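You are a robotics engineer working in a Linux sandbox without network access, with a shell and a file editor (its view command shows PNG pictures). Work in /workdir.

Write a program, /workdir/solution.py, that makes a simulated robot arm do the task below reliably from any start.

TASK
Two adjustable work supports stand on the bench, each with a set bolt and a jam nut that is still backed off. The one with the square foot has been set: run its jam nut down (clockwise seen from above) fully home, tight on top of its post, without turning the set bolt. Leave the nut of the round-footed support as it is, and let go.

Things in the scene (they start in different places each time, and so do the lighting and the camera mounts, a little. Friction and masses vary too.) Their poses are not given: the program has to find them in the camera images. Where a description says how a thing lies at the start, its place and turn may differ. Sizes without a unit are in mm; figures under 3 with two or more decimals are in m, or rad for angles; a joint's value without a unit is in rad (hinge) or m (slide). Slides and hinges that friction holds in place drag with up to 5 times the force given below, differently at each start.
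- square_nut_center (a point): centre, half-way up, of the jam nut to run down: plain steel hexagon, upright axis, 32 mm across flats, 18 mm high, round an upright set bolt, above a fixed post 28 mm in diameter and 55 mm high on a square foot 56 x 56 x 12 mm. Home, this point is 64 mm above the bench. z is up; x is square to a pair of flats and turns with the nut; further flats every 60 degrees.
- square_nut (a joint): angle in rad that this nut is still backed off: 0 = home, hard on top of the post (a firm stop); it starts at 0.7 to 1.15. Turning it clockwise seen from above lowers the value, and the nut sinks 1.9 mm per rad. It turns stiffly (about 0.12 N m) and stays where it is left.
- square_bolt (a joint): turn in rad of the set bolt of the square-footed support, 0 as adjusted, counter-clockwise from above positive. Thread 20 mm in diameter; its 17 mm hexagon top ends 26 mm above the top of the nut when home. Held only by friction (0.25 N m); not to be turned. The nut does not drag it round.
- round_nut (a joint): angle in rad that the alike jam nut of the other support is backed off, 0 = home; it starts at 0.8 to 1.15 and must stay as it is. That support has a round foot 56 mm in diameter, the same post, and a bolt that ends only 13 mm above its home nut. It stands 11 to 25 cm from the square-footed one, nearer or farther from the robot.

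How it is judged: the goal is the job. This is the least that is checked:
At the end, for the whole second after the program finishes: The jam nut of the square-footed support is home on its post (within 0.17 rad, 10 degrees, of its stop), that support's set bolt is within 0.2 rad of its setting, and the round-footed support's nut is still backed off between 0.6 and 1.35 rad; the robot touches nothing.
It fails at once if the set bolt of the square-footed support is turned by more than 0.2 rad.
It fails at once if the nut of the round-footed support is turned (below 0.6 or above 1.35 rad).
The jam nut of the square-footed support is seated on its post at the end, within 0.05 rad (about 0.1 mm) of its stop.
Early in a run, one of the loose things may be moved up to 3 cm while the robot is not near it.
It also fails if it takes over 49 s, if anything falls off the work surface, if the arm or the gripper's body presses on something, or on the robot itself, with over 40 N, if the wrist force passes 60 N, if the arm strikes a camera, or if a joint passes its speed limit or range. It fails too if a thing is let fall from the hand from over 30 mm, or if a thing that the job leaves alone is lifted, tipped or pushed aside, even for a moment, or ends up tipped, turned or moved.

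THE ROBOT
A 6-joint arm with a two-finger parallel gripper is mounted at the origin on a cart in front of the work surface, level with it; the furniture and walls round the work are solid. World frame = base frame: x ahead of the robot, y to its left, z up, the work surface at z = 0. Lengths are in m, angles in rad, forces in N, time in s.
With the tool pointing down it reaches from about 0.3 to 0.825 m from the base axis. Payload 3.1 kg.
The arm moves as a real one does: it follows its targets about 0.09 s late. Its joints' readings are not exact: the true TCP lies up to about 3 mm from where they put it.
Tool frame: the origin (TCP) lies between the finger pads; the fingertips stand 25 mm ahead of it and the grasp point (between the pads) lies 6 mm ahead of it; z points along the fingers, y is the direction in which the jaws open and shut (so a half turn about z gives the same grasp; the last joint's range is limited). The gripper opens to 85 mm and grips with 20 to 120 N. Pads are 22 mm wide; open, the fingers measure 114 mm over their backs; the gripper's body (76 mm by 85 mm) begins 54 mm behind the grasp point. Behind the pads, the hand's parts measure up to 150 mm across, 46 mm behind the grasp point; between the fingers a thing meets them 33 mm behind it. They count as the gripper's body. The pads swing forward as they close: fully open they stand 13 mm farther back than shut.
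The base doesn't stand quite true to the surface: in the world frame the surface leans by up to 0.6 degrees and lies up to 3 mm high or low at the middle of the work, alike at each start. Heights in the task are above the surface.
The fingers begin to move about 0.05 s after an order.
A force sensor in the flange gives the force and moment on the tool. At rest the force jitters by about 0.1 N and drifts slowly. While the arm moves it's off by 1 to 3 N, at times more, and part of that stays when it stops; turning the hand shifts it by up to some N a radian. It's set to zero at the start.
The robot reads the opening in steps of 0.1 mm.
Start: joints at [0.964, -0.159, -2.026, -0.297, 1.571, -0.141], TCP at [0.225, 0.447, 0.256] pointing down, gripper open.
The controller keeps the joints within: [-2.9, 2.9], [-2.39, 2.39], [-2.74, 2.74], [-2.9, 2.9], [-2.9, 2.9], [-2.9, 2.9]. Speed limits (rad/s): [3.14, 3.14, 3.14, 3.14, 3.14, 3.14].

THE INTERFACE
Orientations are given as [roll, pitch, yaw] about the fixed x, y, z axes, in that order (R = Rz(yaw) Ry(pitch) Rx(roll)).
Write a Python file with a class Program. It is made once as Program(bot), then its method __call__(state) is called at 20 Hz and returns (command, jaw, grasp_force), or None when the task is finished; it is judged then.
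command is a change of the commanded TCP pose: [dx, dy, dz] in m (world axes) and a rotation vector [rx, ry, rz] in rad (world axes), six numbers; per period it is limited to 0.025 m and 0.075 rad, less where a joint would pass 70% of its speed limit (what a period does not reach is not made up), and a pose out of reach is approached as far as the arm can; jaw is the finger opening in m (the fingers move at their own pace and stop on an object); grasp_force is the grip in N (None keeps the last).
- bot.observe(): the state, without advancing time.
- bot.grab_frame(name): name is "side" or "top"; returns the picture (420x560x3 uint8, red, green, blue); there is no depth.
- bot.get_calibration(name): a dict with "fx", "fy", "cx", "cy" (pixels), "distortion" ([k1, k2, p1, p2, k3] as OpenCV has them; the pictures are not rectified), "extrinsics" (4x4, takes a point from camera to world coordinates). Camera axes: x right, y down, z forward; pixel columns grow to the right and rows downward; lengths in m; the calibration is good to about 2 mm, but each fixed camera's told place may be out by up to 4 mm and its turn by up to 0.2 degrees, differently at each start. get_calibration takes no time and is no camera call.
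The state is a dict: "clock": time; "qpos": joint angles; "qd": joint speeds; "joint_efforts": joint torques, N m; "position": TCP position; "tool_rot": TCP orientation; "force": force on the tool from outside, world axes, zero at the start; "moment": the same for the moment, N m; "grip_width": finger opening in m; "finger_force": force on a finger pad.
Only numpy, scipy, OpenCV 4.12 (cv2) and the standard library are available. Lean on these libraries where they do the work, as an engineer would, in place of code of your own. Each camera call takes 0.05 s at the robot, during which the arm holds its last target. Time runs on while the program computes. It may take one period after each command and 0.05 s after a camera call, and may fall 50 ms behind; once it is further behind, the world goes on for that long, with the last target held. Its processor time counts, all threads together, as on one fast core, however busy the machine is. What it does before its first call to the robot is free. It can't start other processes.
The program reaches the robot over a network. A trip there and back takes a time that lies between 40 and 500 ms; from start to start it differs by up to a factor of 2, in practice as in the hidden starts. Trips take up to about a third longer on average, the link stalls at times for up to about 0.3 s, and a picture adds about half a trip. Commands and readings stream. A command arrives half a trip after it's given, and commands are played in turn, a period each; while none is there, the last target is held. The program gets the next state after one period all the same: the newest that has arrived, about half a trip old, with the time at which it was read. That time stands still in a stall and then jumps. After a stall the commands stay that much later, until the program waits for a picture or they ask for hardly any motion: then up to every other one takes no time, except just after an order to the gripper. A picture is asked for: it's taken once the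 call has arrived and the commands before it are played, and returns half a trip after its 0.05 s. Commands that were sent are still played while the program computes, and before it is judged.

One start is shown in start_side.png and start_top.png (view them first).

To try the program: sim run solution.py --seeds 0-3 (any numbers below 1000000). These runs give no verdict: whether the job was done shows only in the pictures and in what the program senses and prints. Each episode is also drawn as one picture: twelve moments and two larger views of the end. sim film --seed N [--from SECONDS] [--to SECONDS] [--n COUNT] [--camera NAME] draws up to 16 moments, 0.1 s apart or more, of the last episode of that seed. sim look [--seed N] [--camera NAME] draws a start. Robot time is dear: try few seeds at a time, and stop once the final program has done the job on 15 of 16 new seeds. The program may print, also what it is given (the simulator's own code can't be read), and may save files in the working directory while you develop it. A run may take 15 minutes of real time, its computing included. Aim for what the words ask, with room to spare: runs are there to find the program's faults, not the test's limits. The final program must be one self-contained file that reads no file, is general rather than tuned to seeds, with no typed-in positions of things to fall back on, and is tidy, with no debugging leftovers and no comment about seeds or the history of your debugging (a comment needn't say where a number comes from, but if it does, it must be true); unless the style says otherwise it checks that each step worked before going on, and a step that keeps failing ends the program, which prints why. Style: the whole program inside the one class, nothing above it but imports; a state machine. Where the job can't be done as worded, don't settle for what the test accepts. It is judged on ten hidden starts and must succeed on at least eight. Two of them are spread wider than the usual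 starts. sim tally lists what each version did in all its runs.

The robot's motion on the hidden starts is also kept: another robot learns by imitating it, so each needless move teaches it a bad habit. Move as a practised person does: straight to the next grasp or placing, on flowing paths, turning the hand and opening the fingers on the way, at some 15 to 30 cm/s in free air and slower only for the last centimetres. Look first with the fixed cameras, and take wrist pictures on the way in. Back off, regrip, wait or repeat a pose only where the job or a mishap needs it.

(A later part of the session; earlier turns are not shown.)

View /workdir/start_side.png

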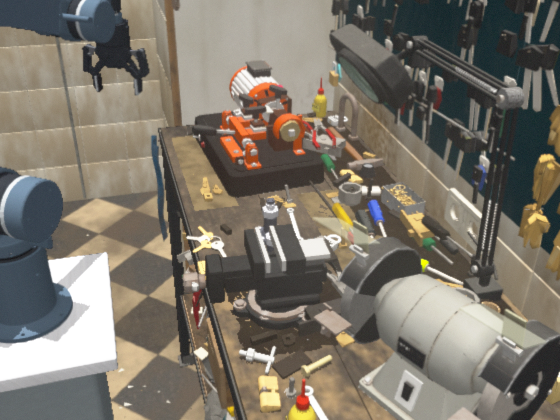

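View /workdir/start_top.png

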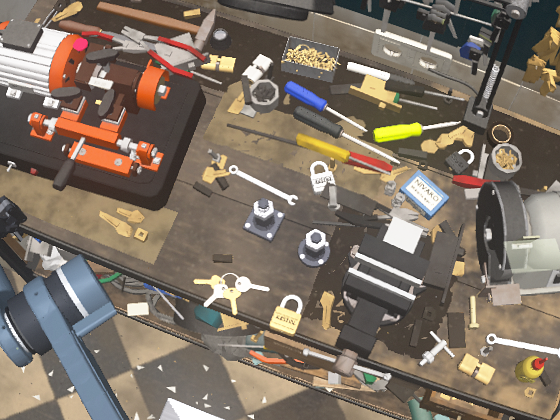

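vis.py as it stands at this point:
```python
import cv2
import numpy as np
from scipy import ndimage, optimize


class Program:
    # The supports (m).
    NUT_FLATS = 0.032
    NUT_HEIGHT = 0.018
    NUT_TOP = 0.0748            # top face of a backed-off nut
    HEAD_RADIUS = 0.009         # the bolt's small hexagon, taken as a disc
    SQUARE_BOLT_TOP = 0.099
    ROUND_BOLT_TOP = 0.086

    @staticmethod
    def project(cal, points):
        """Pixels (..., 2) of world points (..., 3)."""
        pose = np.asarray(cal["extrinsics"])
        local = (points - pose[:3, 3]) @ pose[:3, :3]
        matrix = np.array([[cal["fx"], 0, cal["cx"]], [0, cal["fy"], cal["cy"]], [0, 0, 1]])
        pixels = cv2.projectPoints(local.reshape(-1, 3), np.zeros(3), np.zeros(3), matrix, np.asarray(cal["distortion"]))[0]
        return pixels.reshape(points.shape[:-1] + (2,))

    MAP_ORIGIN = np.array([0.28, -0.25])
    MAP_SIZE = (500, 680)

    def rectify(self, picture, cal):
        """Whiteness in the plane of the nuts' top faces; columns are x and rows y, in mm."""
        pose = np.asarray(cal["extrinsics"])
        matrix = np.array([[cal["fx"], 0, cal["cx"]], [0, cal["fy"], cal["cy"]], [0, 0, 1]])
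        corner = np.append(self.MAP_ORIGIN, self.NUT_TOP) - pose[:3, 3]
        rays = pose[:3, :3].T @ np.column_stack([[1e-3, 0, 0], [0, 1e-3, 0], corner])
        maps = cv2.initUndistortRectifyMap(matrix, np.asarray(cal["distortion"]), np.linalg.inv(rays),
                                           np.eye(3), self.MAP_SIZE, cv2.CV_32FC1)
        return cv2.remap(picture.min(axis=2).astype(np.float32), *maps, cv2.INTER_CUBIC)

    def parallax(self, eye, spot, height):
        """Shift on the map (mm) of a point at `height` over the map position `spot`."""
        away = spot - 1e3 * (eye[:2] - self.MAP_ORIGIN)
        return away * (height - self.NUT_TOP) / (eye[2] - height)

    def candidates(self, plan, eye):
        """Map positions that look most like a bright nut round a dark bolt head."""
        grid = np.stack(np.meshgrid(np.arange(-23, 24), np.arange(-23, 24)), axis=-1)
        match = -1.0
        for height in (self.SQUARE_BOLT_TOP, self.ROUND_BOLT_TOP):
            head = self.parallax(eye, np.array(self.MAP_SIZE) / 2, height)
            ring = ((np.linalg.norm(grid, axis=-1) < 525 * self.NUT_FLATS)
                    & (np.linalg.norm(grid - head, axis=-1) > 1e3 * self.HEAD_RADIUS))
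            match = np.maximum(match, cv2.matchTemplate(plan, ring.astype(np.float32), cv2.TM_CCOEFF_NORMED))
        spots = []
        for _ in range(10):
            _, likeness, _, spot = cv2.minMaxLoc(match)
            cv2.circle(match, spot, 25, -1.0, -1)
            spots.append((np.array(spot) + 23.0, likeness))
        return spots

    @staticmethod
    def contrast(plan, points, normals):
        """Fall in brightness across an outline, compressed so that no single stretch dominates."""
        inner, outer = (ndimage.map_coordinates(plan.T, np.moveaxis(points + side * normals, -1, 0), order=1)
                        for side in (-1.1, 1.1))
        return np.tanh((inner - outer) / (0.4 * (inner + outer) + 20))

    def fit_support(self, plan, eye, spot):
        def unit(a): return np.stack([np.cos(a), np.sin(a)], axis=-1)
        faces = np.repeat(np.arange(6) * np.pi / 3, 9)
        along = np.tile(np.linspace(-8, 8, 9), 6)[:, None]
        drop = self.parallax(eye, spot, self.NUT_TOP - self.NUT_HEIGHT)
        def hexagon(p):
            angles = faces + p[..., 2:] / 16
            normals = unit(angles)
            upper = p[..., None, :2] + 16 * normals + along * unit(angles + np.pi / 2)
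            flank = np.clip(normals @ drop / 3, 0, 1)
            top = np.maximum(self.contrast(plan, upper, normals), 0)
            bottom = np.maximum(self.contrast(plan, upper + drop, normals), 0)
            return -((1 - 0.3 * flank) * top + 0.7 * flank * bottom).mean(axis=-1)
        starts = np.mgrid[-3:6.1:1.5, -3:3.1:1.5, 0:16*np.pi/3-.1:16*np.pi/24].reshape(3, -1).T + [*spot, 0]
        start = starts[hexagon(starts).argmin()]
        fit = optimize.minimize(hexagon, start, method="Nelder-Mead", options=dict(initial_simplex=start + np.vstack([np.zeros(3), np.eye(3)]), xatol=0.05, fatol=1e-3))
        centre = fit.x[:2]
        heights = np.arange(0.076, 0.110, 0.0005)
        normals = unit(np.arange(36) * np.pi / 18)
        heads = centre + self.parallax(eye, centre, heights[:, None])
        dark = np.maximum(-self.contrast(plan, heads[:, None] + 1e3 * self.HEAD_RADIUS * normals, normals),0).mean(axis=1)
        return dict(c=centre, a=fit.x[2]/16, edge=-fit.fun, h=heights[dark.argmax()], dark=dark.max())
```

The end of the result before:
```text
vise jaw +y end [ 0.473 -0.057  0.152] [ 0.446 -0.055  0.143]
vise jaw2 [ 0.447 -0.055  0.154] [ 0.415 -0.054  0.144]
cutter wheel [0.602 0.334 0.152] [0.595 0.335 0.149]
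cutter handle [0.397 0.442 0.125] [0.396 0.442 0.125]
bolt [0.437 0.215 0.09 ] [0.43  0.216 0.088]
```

```bash
cd /workdir; cat > solution.py <<'E'
import cv2
import numpy as np
from scipy import interpolate, ndimage, optimize


class Program:
    """Runs the jam nut of the square-footed support home.

    States: look -> approach -> grip -> turn -> seat -> release -> withdraw.
    Each state is a method that is called once a period and updates the commanded
    pose and jaw. After a failed step the hand lets go, clears the view and starts over.
    """

    PERIOD = 0.05
    MAX_ATTEMPTS = 3

    # The supports (m, rad).
    NUT_FLATS = 0.032
    NUT_HEIGHT = 0.018
    NUT_TOP = 0.0748            # top face of a backed-off nut
    NUT_SINK = 0.0019           # per rad
    HEAD_RADIUS = 0.009         # the bolt's dark head, taken as a disc
    SQUARE_HEAD = 0.091         # height at which that disc appears on the square-footed support
    HEAD_SPREAD = 0.005         # the round-footed support's bolt is 13 mm shorter
    FREE_TURN = 0.55            # the stop cannot come before this turn
    MAX_TURN = 1.55             # and must have come by this one

    # Plan view of the bench, in the plane of the nuts' top faces, at 1 mm per pixel.
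    PLAN_ORIGIN = np.array([0.28, -0.25])
    PLAN_SIZE = (500, 680)
    MIN_SCORE = 0.035

    # The hand (m, rad, N, N m).
    START = np.array([0.225, 0.447, 0.256])
    GRIP_HEIGHT = 0.083         # TCP: pads on the nut, palm above the bolt
    CLEAR_HEIGHT = 0.145        # TCP: fingertips above the bolt
    PREFERRED_YAW = 1.8         # the hand's wide side away from the machines left and right
    SENSOR_LEVER = 0.21         # from the force sensor to the nut
    JAW_OPEN = 0.062
    JAW_SHUT = 0.022
    LIGHT_GRIP = 20.0
    FIRM_GRIP = 60.0
    STOP_TORQUE = 0.4           # above the running torque: the nut has met the post
    TIGHT_TORQUE = 0.8          # above the running torque: the nut is tight
    MAX_LOAD = 35.0

    def __init__(self, bot):
        self.bot = bot
        self.calibration = bot.get_calibration("top")
        self.now = bot.observe()
        self.position = self.START.copy()
        self.yaw = self.now["tool_rot"][2]
        self.jaw = self.now["grip_width"]
        self.grip_force = self.LIGHT_GRIP
        self.failures = 0
        self.turned_before = 0.0
        self.running_torques = []
        self.seated = False
        self.enter(self.look)

    def __call__(self, state):
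        self.now = state
        position, yaw = self.position.copy(), self.yaw
        self.elapsed += self.PERIOD
        self.step()
        if self.step is None:
            return None
        return [*(self.position - position), 0.0, 0.0, self.yaw - yaw], self.jaw, self.grip_force

    def enter(self, step):
        self.step = step
        self.elapsed = 0.0

    def fail(self, reason, recovery):
        self.failures += 1
        print(f"Attempt {self.failures} failed: {reason}.")
        self.enter(recovery)

    def finish(self, message):
        print(message)
        self.enter(None)

    # ---------------------------------------------------------------- states

    def look(self):
        """Find the nut and plan one sweep that ends straight down over it."""
        if self.failures >= self.MAX_ATTEMPTS:
            return self.finish("Giving up: the nut is not known to be home.")
        nut = self.find_square_nut(self.bot.grab_frame("top"))
        if nut is None:
            return self.fail("the square-footed support was not found", self.look)
        centre, flat = nut
        self.plan_path([self.position, [*centre, self.position[2]], [*centre, self.CLEAR_HEIGHT]],
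                       yaw=self.grip_yaw(flat), tail=[*centre, self.GRIP_HEIGHT])
        self.enter(self.approach)

    def approach(self):
        arrived = self.follow_path()
        self.jaw = max(self.JAW_OPEN, self.jaw - 0.001)
        if self.now["position"][2] > self.CLEAR_HEIGHT:
            self.tare()
        elif self.load()[2] > 12.0:
            return self.fail("the hand met something on the way down", self.release)
        if arrived and np.linalg.norm(self.now["position"] - self.position) < 0.006:
            self.enter(self.grip)
        elif self.elapsed > 7.0:
            self.fail("the hand did not reach the nut", self.release)

    def grip(self):
        """Close lightly and let the nut draw the hand onto its centre."""
        self.jaw = max(self.JAW_SHUT, self.jaw - 0.0025)
        width = self.now["grip_width"]
        if width > self.JAW_OPEN - 0.004:
            self.tare()
        else:
            closing = np.append(self.unit(self.yaw + np.pi / 2), 0.0)
            self.position += 0.25 * closing * (closing @ (self.now["position"] - self.position))
            self.comply()
        on_flats = abs(width - self.NUT_FLATS) < 0.003 and self.now["finger_force"] > 0.6 * self.LIGHT_GRIP
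        if on_flats and np.linalg.norm(self.load()[:2]) < 8.0:
            self.gripped_yaw = self.now["tool_rot"][2]
            self.turn_rate = 0.0
            self.grip_force = self.FIRM_GRIP
            self.enter(self.turn)
        elif self.elapsed > 3.0 or width < self.NUT_FLATS - 0.005:
            self.fail(f"no grip on the nut's flats (opening {1e3 * width:.1f} mm)", self.release)

    def turn(self):
        """Turn clockwise, briskly at first and then feeling for the stop."""
        commanded = self.turned_before + self.gripped_yaw - self.yaw
        self.screw(0.9 if commanded < self.FREE_TURN else 0.35)
        if self.turned() < self.FREE_TURN:
            self.running_torques.append(self.torque())
            if self.torque() > 1.5:
                return self.abandon_turn("the nut jammed before it could be home")
        elif self.extra_torque() > self.STOP_TORQUE:
            self.tight_since = None
            return self.enter(self.seat)
        self.watch_turn()

    def seat(self):
        """Tighten until the stop has borne the seating torque for a moment."""
        tight = self.extra_torque() > self.TIGHT_TORQUE
        self.screw(0.15 if not tight and self.elapsed > 0.3 else 0.0)
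        if not tight:
            self.tight_since = None
        elif self.tight_since is None:
            self.tight_since = self.now["clock"]
        elif self.now["clock"] - self.tight_since > 0.2:
            self.seated = True
            print(f"Nut home after {self.turned():.2f} rad of hand turn, tightened to {self.torque():.1f} N m.")
            return self.enter(self.release)
        self.watch_turn()

    def release(self):
        """Open, then plan the way up: just off the bolt if done, else out of the camera's view."""
        self.jaw = self.JAW_OPEN
        self.grip_force = self.LIGHT_GRIP
        if self.now["grip_width"] > self.NUT_FLATS + 0.012:
            above = np.append(self.position[:2], self.CLEAR_HEIGHT + 0.015)
            if self.seated:
                self.plan_path([self.position, above], self.yaw)
            else:
                high = np.append(self.position[:2], self.START[2])
                self.plan_path([self.position, above, high, high, self.START], self.yaw)
            self.enter(self.withdraw)
        elif self.elapsed > 3.0:
            self.finish("Stopped: the fingers do not open.")

    def withdraw(self):
        arrived = self.follow_path() and np.linalg.norm(self.now["position"] - self.position) < 0.015
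        if arrived and self.seated:
            self.finish("Done: the hand is clear of the support.")
        elif arrived:
            self.enter(self.look)
        elif self.elapsed > 7.0:
            self.finish("Stopped: the hand could not withdraw.")

    # ---------------------------------------------------------------- motion

    @staticmethod
    def unit(angle):
        return np.stack([np.cos(angle), np.sin(angle)], axis=-1)

    def grip_yaw(self, flat):
        """The yaw nearest the preferred one that puts the pads on a pair of flats."""
        sixth = np.pi / 3
        yaw = flat + np.pi / 2
        return yaw + sixth * round((self.PREFERRED_YAW - yaw) / sixth)

    def plan_path(self, controls, yaw, tail=None):
        """A Bezier curve on which the hand turns to `yaw`, then a straight line to `tail`."""
        share = np.linspace(0, 1, 80)
        points = interpolate.BPoly(np.array(controls)[:, None], [0, 1])(share)
        poses = np.column_stack([points, self.yaw + (yaw - self.yaw) * share * (2 - share)])
        if tail is not None:
            poses = np.vstack([poses, [*tail, yaw]])
        lengths = np.append(0, np.cumsum(np.linalg.norm(np.diff(poses[:, :3], axis=0), axis=1)))
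        self.path = interpolate.make_interp_spline(lengths, poses, k=1)
        self.path_length = lengths[-1]
        self.travelled = self.speed = 0.0

    def follow_path(self):
        """Advance one period along the path; True at its end."""
        left = self.path_length - self.travelled
        self.speed = min(0.28, self.speed + 0.8 * self.PERIOD, np.sqrt(2 * 0.22 * left))
        self.travelled = min(self.path_length, self.travelled + self.speed * self.PERIOD)
        pose = self.path(self.travelled)
        self.position, self.yaw = pose[:3], pose[3]
        return self.travelled >= self.path_length

    def screw(self, rate):
        """Turn clockwise for one period, easing towards `rate` and sinking with the thread."""
        self.turn_rate += np.clip(rate - self.turn_rate, -0.25, 0.15)
        self.yaw -= self.turn_rate * self.PERIOD
        self.position[2] -= self.NUT_SINK * self.turn_rate * self.PERIOD
        self.comply()

    def comply(self):
        """Give way to the load on the fingers."""
        self.position += np.clip(1.2e-5 * self.load(), -4e-4, 4e-4)

    def watch_turn(self):
        if abs(self.now["grip_width"] - self.NUT_FLATS) > 0.0035:
            self.abandon_turn("the pads slipped off the flats")
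        elif np.linalg.norm(self.load()) > self.MAX_LOAD:
            self.abandon_turn("the load on the wrist grew too high")
        elif self.turned() - self.turned_before > self.MAX_TURN:
            self.abandon_turn("the nut met no stop")

    def abandon_turn(self, reason):
        self.turned_before = self.turned()
        self.fail(reason, self.release)

    # ---------------------------------------------------------------- touch

    def tare(self):
        self.force_zero = np.array(self.now["force"])
        self.moment_zero = np.array(self.now["moment"])

    def load(self):
        """Force on the fingers; sideways it comes from the moments, which drift less as the hand turns."""
        moment = (self.now["moment"] - self.moment_zero) / self.SENSOR_LEVER
        return np.array([-moment[1], moment[0], self.now["force"][2] - self.force_zero[2]])

    def torque(self):
        """The nut's resistance to a clockwise turn."""
        return self.now["moment"][2] - self.moment_zero[2]

    def extra_torque(self):
        return self.torque() - np.percentile(self.running_torques, 75)

    def turned(self):
        """Clockwise turn of the hand on the nut, over all attempts."""
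        return self.turned_before + self.gripped_yaw - self.now["tool_rot"][2]

    # ---------------------------------------------------------------- vision

    def find_square_nut(self, picture):
        """World (x, y) of the nut and the direction of one flat, or None.

        Clutter can hide the feet, so the supports are told apart by their bolts:
        seen at a slant, the taller bolt's head lies farther off the nut's centre.
        """
        plan = self.plan_view(picture)
        best, best_score = None, self.MIN_SCORE
        for spot, likeness in self.candidates(plan):
            centre, flat, outline = self.fit_hexagon(plan, spot)
            height, darkness = self.fit_head(plan, centre)
            tall = np.exp(-0.5 * ((height - self.SQUARE_HEAD) / self.HEAD_SPREAD) ** 2)
            score = likeness * outline * darkness * tall
            if tall > 0.5 and score > best_score:
                best, best_score = (self.PLAN_ORIGIN + 1e-3 * centre, flat), score
        return best

    def plan_view(self, picture):
        """The picture's whiteness mapped onto the plan; columns are x and rows y."""
        cal = self.calibration
        pose = np.asarray(cal["extrinsics"])
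        matrix = np.array([[cal["fx"], 0, cal["cx"]], [0, cal["fy"], cal["cy"]], [0, 0, 1]])
        corner = np.append(self.PLAN_ORIGIN, self.NUT_TOP) - pose[:3, 3]
        rays = pose[:3, :3].T @ np.column_stack([[1e-3, 0, 0], [0, 1e-3, 0], corner])
        maps = cv2.initUndistortRectifyMap(matrix, np.asarray(cal["distortion"]), np.linalg.inv(rays),
                                           np.eye(3), self.PLAN_SIZE, cv2.CV_32FC1)
        return cv2.remap(picture.min(axis=2).astype(np.float32), *maps, cv2.INTER_CUBIC)

    def parallax(self, spot, height):
        """Shift on the plan of a point at `height` over the plan position `spot`."""
        eye = np.asarray(self.calibration["extrinsics"])[:3, 3]
        away = spot - 1e3 * (eye[:2] - self.PLAN_ORIGIN)
        return away * (height - self.NUT_TOP) / (eye[2] - height)

    def candidates(self, plan, count=8, half=23):
        """Plan positions that look most like a bright nut round a dark bolt head."""
        grid = np.stack(np.meshgrid(*[np.arange(-half, half + 1)] * 2), axis=-1)
        head = self.parallax(np.array(self.PLAN_SIZE) / 2, self.SQUARE_HEAD)
        mean_radius = 1e3 * 0.525 * self.NUT_FLATS
        ring = ((np.linalg.norm(grid, axis=-1) < mean_radius)
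                & (np.linalg.norm(grid - head, axis=-1) > 1e3 * self.HEAD_RADIUS))
        match = cv2.matchTemplate(plan, ring.astype(np.float32), cv2.TM_CCOEFF_NORMED)
        for _ in range(count):
            _, likeness, _, spot = cv2.minMaxLoc(match)
            cv2.circle(match, spot, half, -1.0, -1)
            yield np.array(spot, float) + half, likeness

    @staticmethod
    def contrast(plan, points, normals):
        """Fall in brightness along `normals`, compressed so that no stretch of an outline dominates."""
        before, after = (ndimage.map_coordinates(plan.T, np.moveaxis(points + side * normals, -1, 0), order=1)
                         for side in (-1.1, 1.1))
        return np.tanh(np.maximum(before - after, 0) / (0.4 * (before + after) + 20))

    def fit_hexagon(self, plan, spot):
        """Centre, direction of a flat and edge strength of the nut outline near `spot`."""
        radius = 1e3 * self.NUT_FLATS / 2
        faces = np.repeat(np.arange(6) * np.pi / 3, 9)
        along = np.tile(np.linspace(-radius / 2, radius / 2, 9), 6)[:, None]
        drop = self.parallax(spot, self.NUT_TOP - self.NUT_HEIGHT)

        def cost(pose):
            """`pose` is x, y and the turn as an arc; flanks facing the camera add their lower edge."""
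            angles = faces + pose[..., 2:] / radius
            normals = self.unit(angles)
            edge = pose[..., None, :2] + radius * normals + along * self.unit(angles + np.pi / 2)
            flank = np.clip(normals @ drop / 3, 0, 1)
            return -np.mean((1 - 0.3 * flank) * self.contrast(plan, edge, normals)
                            + 0.7 * flank * self.contrast(plan, edge + drop, normals), axis=-1)

        shifts = np.arange(-4.5, 4.6, 1.5)
        arcs = radius * np.linspace(0, np.pi / 3, 8, endpoint=False)
        grid = np.stack(np.meshgrid(spot[0] + shifts, spot[1] + shifts, arcs), axis=-1).reshape(-1, 3)
        start = grid[cost(grid).argmin()]
        fit = optimize.minimize(cost, start, method="Nelder-Mead",
                                options={"initial_simplex": start + np.eye(4, 3), "xatol": 0.05, "fatol": 1e-3})
        return fit.x[:2], fit.x[2] / radius, -fit.fun

    def fit_head(self, plan, centre):
        """Height and edge strength of the dark bolt head over a nut's centre."""
        heights = np.arange(0.076, 0.110, 0.0005)
        normals = self.unit(np.linspace(0, 2 * np.pi, 36, endpoint=False))
        heads = centre + self.parallax(centre, heights[:, None])
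        darkness = self.contrast(plan, heads[:, None] + 1e3 * self.HEAD_RADIUS * normals, -normals).mean(axis=1)
        return heights[darkness.argmax()], darkness.max()
E
cat > tv2.py <<'E'
import pickle,numpy as np,vis,solution
p=vis.Program();q=object.__new__(solution.Program)
for i,(im,c) in pickle.load(open('set.pk','rb')).items():
    plan=p.rectify(im,c);eye=c['extrinsics'][:3,3]
    f=max([dict(p.fit_support(plan,eye,s),l=l) for s,l in p.candidates(plan,eye)],key=lambda f:f['l']*f['edge']*f['dark']*np.exp(-.5*((f['h']-.092)/.005)**2))
    q.calibration=c;r=q.find_square_nut(im)
    if r is None:print(i,None);continue
    d=np.linalg.norm(r[0]*1e3-f['c']-1e3*p.MAP_ORIGIN);a=(np.degrees(r[1]-f['a'])+30)%60-30
    if d>.5 or abs(a)>1.5:print(i,d,a)
print('compared')
E
python3 tv2.py
cat > tail.txt <<'E'

_P=Program
class Program(_P):
    def __call__(s,st):
        import pickle,time
        if not hasattr(s,'L'):s.L=[]
        n=s.step.__name__;r=_P.__call__(s,st)
        ok=hasattr(s,'force_zero')
        s.L.append((n,st['clock'],*s.position,s.yaw,*st['position'],st['tool_rot'][2],*(s.load() if ok else (0,0,0)),s.torque() if ok else 0,st['grip_width'],st['finger_force']))
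        if r is None:pickle.dump(dict(L=s.L,first=s.first,top=s.bot.grab_frame('top'),side=s.bot.grab_frame('side'),c=s.calibration,cs=s.bot.get_calibration('side'),nut=s.nut),open('/workdir/logs/%d.pkl'%time.time_ns(),'wb'))
        return r
    def find_square_nut(s,p):
        s.first=p;s.nut=_P.find_square_nut(s,p);print(s.nut);return s.nut
E
cat > plot.py <<'E'
import pickle,glob,sys,numpy as np
np.set_printoptions(suppress=True,linewidth=200)
for f in sorted(glob.glob('logs/*.pkl'))[-int(sys.argv[1]):]:
    d=pickle.load(open(f,'rb'));N=np.array([l[0] for l in d['L']]);A=np.array([l[1:] for l in d['L']],float);g=np.r_[d['nut'][0],.083]
    T=A[N=='turn'];S=A[N=='seat']
    print(g[:2].round(3),'ph',[int((N==n).sum()) for n in('approach','grip','turn','seat','release','withdraw')],'off0',((T[0,5:8]-g)*1e3).round(1),'off1',((T[-1,5:8]-g)*1e3).round(1),'load %.0f run %.2f stop@%.2f tq %.2f w %.1f %.1f %.1f'%(np.linalg.norm(A[np.isin(N,['grip','turn','seat']),9:12],axis=1).max(),np.median(T[:,12]),T[0,8]-T[-1,8],A[:,12].max(),T[0,13]*1e3,T[-1,13]*1e3,S[:,13].max()*1e3 if len(S) else 0),'fz %.1f'%A[N=='approach',11].max())
    if len(sys.argv)>2:
        for k,(n,a) in enumerate(zip(N,A)):
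            if k%(6 if n in('approach','withdraw') else 2)==0:print(n,'%.2f'%a[0],((a[1:4]-g)*1e3).round(1),((a[5:8]-g)*1e3).round(1),a[[4,8]].round(3),a[9:12].round(1),'%.2f %.1f %.0f'%(a[12],a[13]*1e3,a[14]))
E
mkdir -p logs; cat solution.py tail.txt > dev.py; sim run dev.py --seeds 1-2; python3 plot.py 2 v
```

```text
22 0.1915728038912419 1.7381600244888276
23 0.12777972192294895 2.0816310371186475
114 0.10622145360497735 1.5918925574550151
123 0.19351050207108178 2.886714159818574
142 0.1290111594917476 2.8693629784347294
189 0.2319518655692631 2.73528274146571
201 0.10625073877026438 -1.9898542787734002
236 0.0661733615588321 1.5678992696149585
compared
seed 1: ran (9.47 s, 0.05 s of it while the program computed)
  peaks (forces smoothed over 0.04 s; joint_speed as a share of its limit): {'wrist_N': 19.26, 'joint_speed': 0.28}
  printed:
    (array([ 0.58319635, -0.01461555]), np.float64(0.05860185198326182))
    Nut home after 0.81 rad of hand turn, tightened to 2.5 N m.
    Done: the hand is clear of the support.
seed 2: ran (9.15 s)
  peaks (forces smoothed over 0.04 s; joint_speed as a share of its limit): {'wrist_N': 21.9, 'joint_speed': 0.28}
  printed:
    (array([0.49179763, 0.19019452]), np.float64(0.8447298713198775))
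    Nut home after 1.11 rad of hand turn, tightened to 2.8 N m.
    Done: the hand is clear of the support.
seed 1 drawn, picture: /workdir/pics/film_14_1.png
seed 2 drawn, picture: /workdir/pics/film_14_2.png
2 run
[0.492 0.19 ] ph [50, 20, 47, 6, 6, 17] off0 [-2.8  1.9 -0.4] off1 [-2.   0.3 -2. ] load 24 run 0.10 stop@1.02 tq 3.02 w 31.6 30.6 30.6 fz 1.4
look 0.00 [-266.8  256.8  173. ] [-270.4  254.1  168. ] [1.106 1.106] [0. 0. 0.] 0.00 85.4 0
approach 0.52 [-236.5  227.7  172.6] [-266.5  251.9  171.2] [1.136 1.117] [-0.  0.  0.] 0.00 82.5 0
approach 0.82 [-176.1  169.5  169.1] [-219.7  210.   172.3] [1.195 1.158] [-0.  0.  0.] 0.00 76.6 0
approach 1.12 [-115.9  111.6  160.1] [-159.7  151.6  166.7] [1.254 1.217] [-0.  0.  0.] 0.00 70.6 0
approach 1.42 [-57.1  54.9 140.9] [-99.8  94.4 157.5] [1.312 1.275] [-0.  0.  0.] 0.00 64.6 0
approach 1.72 [-10.6  10.2 101.9] [-44.9  38.8 128.4] [1.358 1.331] [-0.  0.  0.] 0.00 62.0 0
approach 2.02 [ 0.   0.  49.3] [-2.8 -0.8 85.8] [1.368 1.357] [-0.  0.  0.] 0.00 62.0 0
approach 2.32 [ 0.   0.  13.7] [ 0.4 -3.8 39.2] [1.368 1.361] [-0.1  0.3  0.9] 0.00 62.0 0
approach 2.61 [0. 0. 0.] [ 0.7 -3.8 10.3] [1.368 1.361] [-0.2  0.2  0.5] -0.01 62.0 0
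grip 2.83 [0. 0. 0.] [ 0.5 -3.3  1. ] [1.368 1.362] [-0.  0.  0.] 0.00 62.0 0
grip 2.92 [0. 0. 0.] [ 0.4 -2.3  0.8] [1.368 1.364] [-0.  0.  0.] 0.00 60.6 0
grip 3.02 [ 0.2 -0.  -0. ] [ 0.1 -1.4  0.7] [1.368 1.365] [-0.  -0.1 -0.5] -0.00 55.2 0
grip 3.12 [ 0.2 -0.  -0. ] [-0.1 -0.9  0.5] [1.368 1.366] [ 0.  -0.1  0.1] -0.00 50.7 0
grip 3.21 [ 0. -0. -0.] [-0.3 -0.6  0.3] [1.368 1.367] [ 0.  -0.1 -0.1] -0.01 46.5 0
grip 3.32 [-0.1  0.  -0. ] [-0.4 -0.4  0.2] [1.368 1.367] [-0.  -0.   0.4] -0.01 40.7 0
grip 3.42 [-0.5  0.   0.1] [-0.8  0.5  0.2] [1.368 1.368] [-8.9 -2.   7. ] 0.04 35.8 5
grip 3.51 [-1.6  0.1  0.5] [-2.5  2.4 -0.6] [1.368 1.375] [-11.   -5.3  16.9] -0.04 31.8 16
grip 3.62 [-2.4  0.1  0.7] [-2.3  2.  -0.4] [1.368 1.373] [-12.8  -3.1  14.6] 0.03 31.6 22
grip 3.72 [-2.8  0.1  1. ] [-2.7  2.2 -0.4] [1.368 1.375] [-6.1 -3.9 12.2] -0.04 31.6 22
turn 3.82 [-2.9  0.   1.2] [-2.8  2.  -0.1] [1.346 1.374] [-3.2 -0.8  6.2] -0.02 30.6 63
turn 3.92 [-2.8  0.1  1.2] [-3.1  1.8 -0.1] [1.293 1.374] [4.2 1.  2.5] -0.01 30.6 63
turn 4.02 [-2.6  0.1  1. ] [-3.2  1.6 -0.1] [1.211 1.354] [10.1  2.6 -4.3] 0.15 30.6 62
turn 4.12 [-2.3  0.2  0.7] [-3.2  1.4 -0.1] [1.121 1.304] [11.9  3.  -5.7] 0.17 30.6 62
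turn 4.22 [-2.   0.3  0.3] [-3.2  1.2 -0.2] [1.031 1.226] [13.9  3.4 -9.1] 0.18 30.6 62
turn 4.32 [-1.6  0.3 -0.1] [-3.1  1.  -0.4] [0.941 1.137] [ 15.9   3.9 -11.7] 0.18 30.6 62
turn 4.42 [-1.2  0.4 -0.7] [-3.1  0.7 -0.5] [0.851 1.047] [ 17.5   4.2 -14.5] 0.18 30.6 61
turn 4.52 [-0.8  0.5 -1.2] [-3.1  0.6 -0.7] [0.773 0.956] [ 17.2   4.1 -13.9] 0.17 30.6 61
turn 4.61 [-0.5  0.6 -1.5] [-2.9  0.6 -0.9] [0.736 0.874] [13.   2.7 -8.6] 0.15 30.6 62
turn 4.72 [-0.2  0.7 -1.6] [-2.6  0.6 -1.1] [0.701 0.791] [ 8.2  1.6 -1.6] 0.12 30.6 63
turn 4.73 [-0.   0.7 -1.7] [-2.6  0.6 -1.2] [0.666 0.782] [ 7.7  1.4 -0.6] 0.12 30.6 63
turn 4.92 [ 0.1  0.7 -1.7] [-2.4  0.6 -1.3] [0.631 0.725] [3.8 0.5 4.7] 0.09 30.6 64
turn 5.02 [ 0.1  0.7 -1.6] [-2.2  0.8 -1.4] [0.596 0.714] [-0.2 -0.4  6.5] 0.10 30.6 64
turn 5.12 [ 0.1  0.7 -1.5] [-2.1  0.9 -1.5] [0.561 0.682] [-2.  -1.6  8.8] 0.09 30.6 65
turn 5.22 [ 0.   0.6 -1.3] [-2.   0.9 -1.5] [0.526 0.65 ] [-2.7 -2.4  9.2] 0.09 30.6 65
turn 5.32 [-0.   0.6 -1.2] [-2.   0.9 -1.6] [0.491 0.615] [-2.3 -2.7  8.1] 0.10 30.6 64
turn 5.42 [-0.1  0.5 -1.1] [-2.   0.8 -1.7] [0.456 0.577] [-1.8 -2.6  7.8] 0.09 30.6 64
turn 5.51 [-0.1  0.4 -1. ] [-2.   0.7 -1.7] [0.421 0.548] [-1.4 -2.4  7. ] 0.08 30.6 64
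turn 5.62 [-0.1  0.4 -0.9] [-2.   0.6 -1.8] [0.386 0.507] [-1.  -2.4  6.1] 0.08 30.6 64
turn 5.72 [-0.2  0.3 -0.8] [-2.   0.5 -1.8] [0.351 0.475] [-0.7 -2.2  5.5] 0.10 30.6 64
turn 5.82 [-0.2  0.3 -0.8] [-2.   0.4 -1.9] [0.316 0.44 ] [-0.4 -2.   4.1] 0.09 30.6 64
turn 5.92 [-0.2  0.2 -0.8] [-2.   0.4 -1.9] [0.281 0.405] [-0.1 -2.   3.6] 0.09 30.6 64
turn 6.02 [-0.2  0.2 -0.8] [-2.   0.3 -2. ] [0.246 0.37 ] [ 0.1 -2.   2.7] 0.22 30.6 64
seat 6.11 [-0.2  0.1 -0.7] [-2.   0.3 -2. ] [0.223 0.342] [ 0.  -2.9  2.7] 0.95 30.6 64
seat 6.21 [-0.2  0.  -0.7] [-2.1  0.3 -2. ] [0.223 0.311] [ 0.2 -4.4  2.6] 1.74 30.6 64
seat 6.32 [-0.2 -0.1 -0.6] [-2.1  0.4 -2. ] [0.223 0.277] [ 0.2 -5.6  2.7] 2.46 30.6 64
release 6.42 [-0.2 -0.2 -0.6] [-2.2  0.5 -2. ] [0.223 0.251] [-0.6 -6.8  3.4] 2.91 30.6 67
release 6.52 [-0.2 -0.2 -0.6] [-2.2  0.6 -2. ] [0.223 0.244] [-0.5 -7.1  3.6] 3.02 30.6 68
release 6.62 [-0.2 -0.2 -0.6] [-2.3  0.7 -2.2] [0.223 0.227] [ 0.2  0.1 -0.3] -0.03 41.5 0
withdraw 6.82 [-0.2 -0.2 11.4] [-2.9  0.6 -2.8] [0.223 0.226] [ 0.   0.1 -0. ] -0.03 62.0 0
withdraw 7.12 [-0.2 -0.2 53.5] [-1.5 -0.3 24.1] [0.223 0.224] [0.1 0.1 0.2] -0.05 62.0 0
withdraw 7.41 [-0.2 -0.2 75.1] [-1.1 -0.3 60.4] [0.223 0.224] [ 0.1  0.  -0. ] -0.03 62.0 0
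[ 0.583 -0.015] ph [66, 25, 30, 5, 7, 17] off0 [1.6 0.  1.6] off1 [3.7 0.4 0.5] load 18 run 0.18 stop@0.74 tq 2.66 w 31.5 30.5 30.5 fz 0.0
look 0.00 [-358.2  461.6  173. ] [-361.8  458.9  168. ] [1.106 1.106] [0. 0. 0.] 0.00 85.4 0
approach 0.48 [-332.4  428.4  172.8] [-361.4  458.6  169.6] [1.144 1.111] [-0.  0.  0.] 0.00 83.7 0
approach 0.79 [-281.   362.1  171.5] [-325.6  417.4  173.3] [1.219 1.161] [-0.  0.  0.] 0.00 77.5 0
approach 1.08 [-229.5  295.8  168.6] [-275.8  354.4  172.1] [1.294 1.23 ] [-0.  0.  0.] 0.00 71.7 0
approach 1.40 [-178.1  229.5  163.3] [-222.9  284.9  167.8] [1.369 1.31 ] [-0.  0.  0.] 0.00 65.5 0
approach 1.70 [-126.9  163.5  154.8] [-175.6  219.8  159.4] [1.444 1.383] [-0.  0.  0.] 0.00 62.0 0
approach 2.00 [-76.1  98.1 140.7] [-124.3  154.8  150.4] [1.518 1.457] [-0.  0.  0.] 0.00 62.0 0
approach 2.30 [-28.3  36.5 115.6] [-73.4  90.4 135.4] [1.588 1.531] [-0.  0.  0.] 0.00 62.0 0
approach 2.59 [-0.7  0.9 71.5] [-28.1  32.3 109.1] [1.628 1.595] [-0.  0.  0.] 0.00 62.0 0
approach 2.90 [ 0.   0.  26.9] [-2.3 -3.8 65.4] [1.629 1.621] [-0.  0.  0.] 0.00 62.0 0
approach 3.20 [0.  0.  3.1] [-1.4 -3.9 24.3] [1.629 1.622] [-0.2  0.3 -1.5] -0.02 62.0 0
approach 3.50 [0. 0. 0.] [-0.8 -3.7  2.5] [1.629 1.623] [-0.2  0.2 -1.5] -0.01 62.0 0
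grip 3.60 [0. 0. 0.] [-0.7 -2.8  0.7] [1.629 1.624] [-0.  0.  0.] 0.00 62.0 0
grip 3.70 [0. 0. 0.] [-0.5 -1.8  0.6] [1.629 1.626] [-0.  0.  0.] 0.00 62.0 0
grip 3.80 [-0.1 -0.   0. ] [-0.5 -1.1  0.6] [1.629 1.627] [-0.  -0.1  0. ] -0.00 57.6 0
grip 3.91 [-0.3 -0.   0. ] [-0.4 -0.6  0.5] [1.629 1.628] [-0.  -0.   0.7] 0.01 52.3 0
grip 4.00 [-0.4 -0.   0. ] [-0.4 -0.4  0.4] [1.629 1.628] [0.  0.  0.3] 0.00 47.6 0
grip 4.09 [-0.4 -0.   0. ] [-0.4 -0.4  0.5] [1.629 1.628] [ 0.  -0.   0.4] 0.01 43.1 0
grip 4.18 [-0.4 -0.   0. ] [-0.4 -0.2  0.5] [1.629 1.628] [ 3.8 -0.3  1.5] -0.02 39.1 2
grip 4.30 [ 0.3 -0.  -0.1] [0.9 0.1 1.7] [1.629 1.628] [14.  -1.9 -6.4] -0.04 32.8 8
grip 4.40 [ 1.  -0.1 -0.2] [1.  0.2 1.8] [1.629 1.627] [16.6 -2.6 -2.7] -0.04 31.5 25
grip 4.51 [ 1.4 -0.2 -0.3] [1.1 0.2 1.8] [1.629 1.627] [15.9 -2.6 -3.5] -0.04 31.5 25
grip 4.59 [ 1.6 -0.2 -0.3] [1.2 0.2 1.7] [1.629 1.627] [13.7 -2.3  2.1] -0.05 31.5 25
grip 4.70 [ 1.7 -0.3 -0.2] [1.5 0.1 1.7] [1.629 1.627] [ 8.2 -1.5  5.1] -0.05 31.5 25
turn 4.80 [ 1.8 -0.3 -0. ] [1.6 0.  1.6] [1.622 1.627] [ 5.4 -1.1  7.2] -0.04 31.5 25
turn 4.89 [ 1.9 -0.3  0.1] [ 1.7 -0.   1.9] [1.584 1.626] [ 0.  -0.3  8.9] -0.04 30.5 63
turn 4.98 [ 1.9 -0.3  0.2] [ 1.7 -0.   1.8] [1.517 1.626] [ 0.2 -0.1 12.2] -0.04 30.5 64
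turn 5.10 [ 1.9 -0.3  0.3] [1.7 0.  1.8] [1.427 1.611] [ 1.  -0.1 10.9] 0.14 30.5 64
turn 5.21 [ 2.  -0.3  0.3] [1.7 0.1 1.7] [1.337 1.554] [ 4.2 -0.5  7.8] 0.14 30.5 63
turn 5.30 [ 2.1 -0.4  0.3] [1.8 0.2 1.6] [1.247 1.48 ] [ 8.5 -1.1  3.7] 0.18 30.5 63
turn 5.40 [ 2.4 -0.4  0.1] [1.9 0.3 1.5] [1.157 1.391] [12.3 -1.7 -2.4] 0.20 30.5 62
turn 5.49 [ 2.7 -0.4 -0.2] [2.1 0.3 1.4] [1.067 1.309] [13.5 -1.8 -2.8] 0.21 30.5 62
turn 5.59 [ 3.  -0.5 -0.3] [2.3 0.3 1.2] [1.014 1.219] [13.7 -1.9 -2.8] 0.21 30.5 62
turn 5.70 [ 3.4 -0.5 -0.4] [2.6 0.3 1. ] [0.979 1.122] [12.5 -1.7 -1.7] 0.19 30.5 63
turn 5.80 [ 3.6 -0.6 -0.5] [2.9 0.3 0.9] [0.944 1.05 ] [10.6 -1.4  0.2] 0.19 30.5 63
turn 5.88 [ 3.8 -0.6 -0.5] [3.1 0.3 0.8] [0.909 1.013] [ 8.6 -1.1  1.7] 0.19 30.5 63
turn 5.99 [ 4.  -0.6 -0.5] [3.3 0.3 0.7] [0.874 0.973] [ 6.4 -0.8  3.5] 0.19 30.5 63
turn 6.09 [ 4.1 -0.6 -0.5] [3.4 0.4 0.6] [0.839 0.938] [ 5.2 -0.5  4.1] 0.17 30.5 63
turn 6.19 [ 4.2 -0.6 -0.5] [3.6 0.3 0.6] [0.804 0.904] [ 4.7 -0.5  4.1] 0.31 30.5 63
seat 6.30 [ 4.4 -0.6 -0.4] [3.7 0.4 0.5] [0.782 0.87 ] [ 4.9 -0.8  3.6] 1.13 30.5 63
seat 6.38 [ 4.5 -0.7 -0.3] [3.8 0.4 0.5] [0.782 0.844] [ 5.  -0.9  3.3] 1.76 30.5 64
seat 6.50 [ 4.6 -0.7 -0.3] [3.8 0.9 0.5] [0.782 0.814] [ 6.3 -1.6  2.1] 2.47 30.5 64
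release 6.59 [ 4.6 -0.7 -0.3] [3.9 0.8 0.5] [0.782 0.806] [ 5.1 -0.3  2.8] 2.64 30.5 65
release 6.69 [ 4.6 -0.7 -0.3] [4.  1.  0.5] [0.782 0.806] [ 5.3 -2.7  2.7] 2.66 30.5 65
release 6.80 [ 4.6 -0.7 -0.3] [ 3.6  2.2 -0.6] [0.782 0.792] [ 4.   0.6 -1.5] 0.14 40.1 2
withdraw 7.10 [ 4.6 -0.7 27.7] [ 2.8  1.4 -1.4] [0.782 0.786] [-0.  -0.1  0.8] 0.02 62.0 0
withdraw 7.40 [ 4.6 -0.7 63.2] [ 3.3  1.1 31. ] [0.782 0.785] [-0.1 -0.1  0.3] 0.03 62.0 0
withdraw 7.70 [ 4.6 -0.7 77. ] [ 3.6  0.9 64.3] [0.782 0.784] [-0.1 -0.2  0.5] 0.03 62.0 0
```

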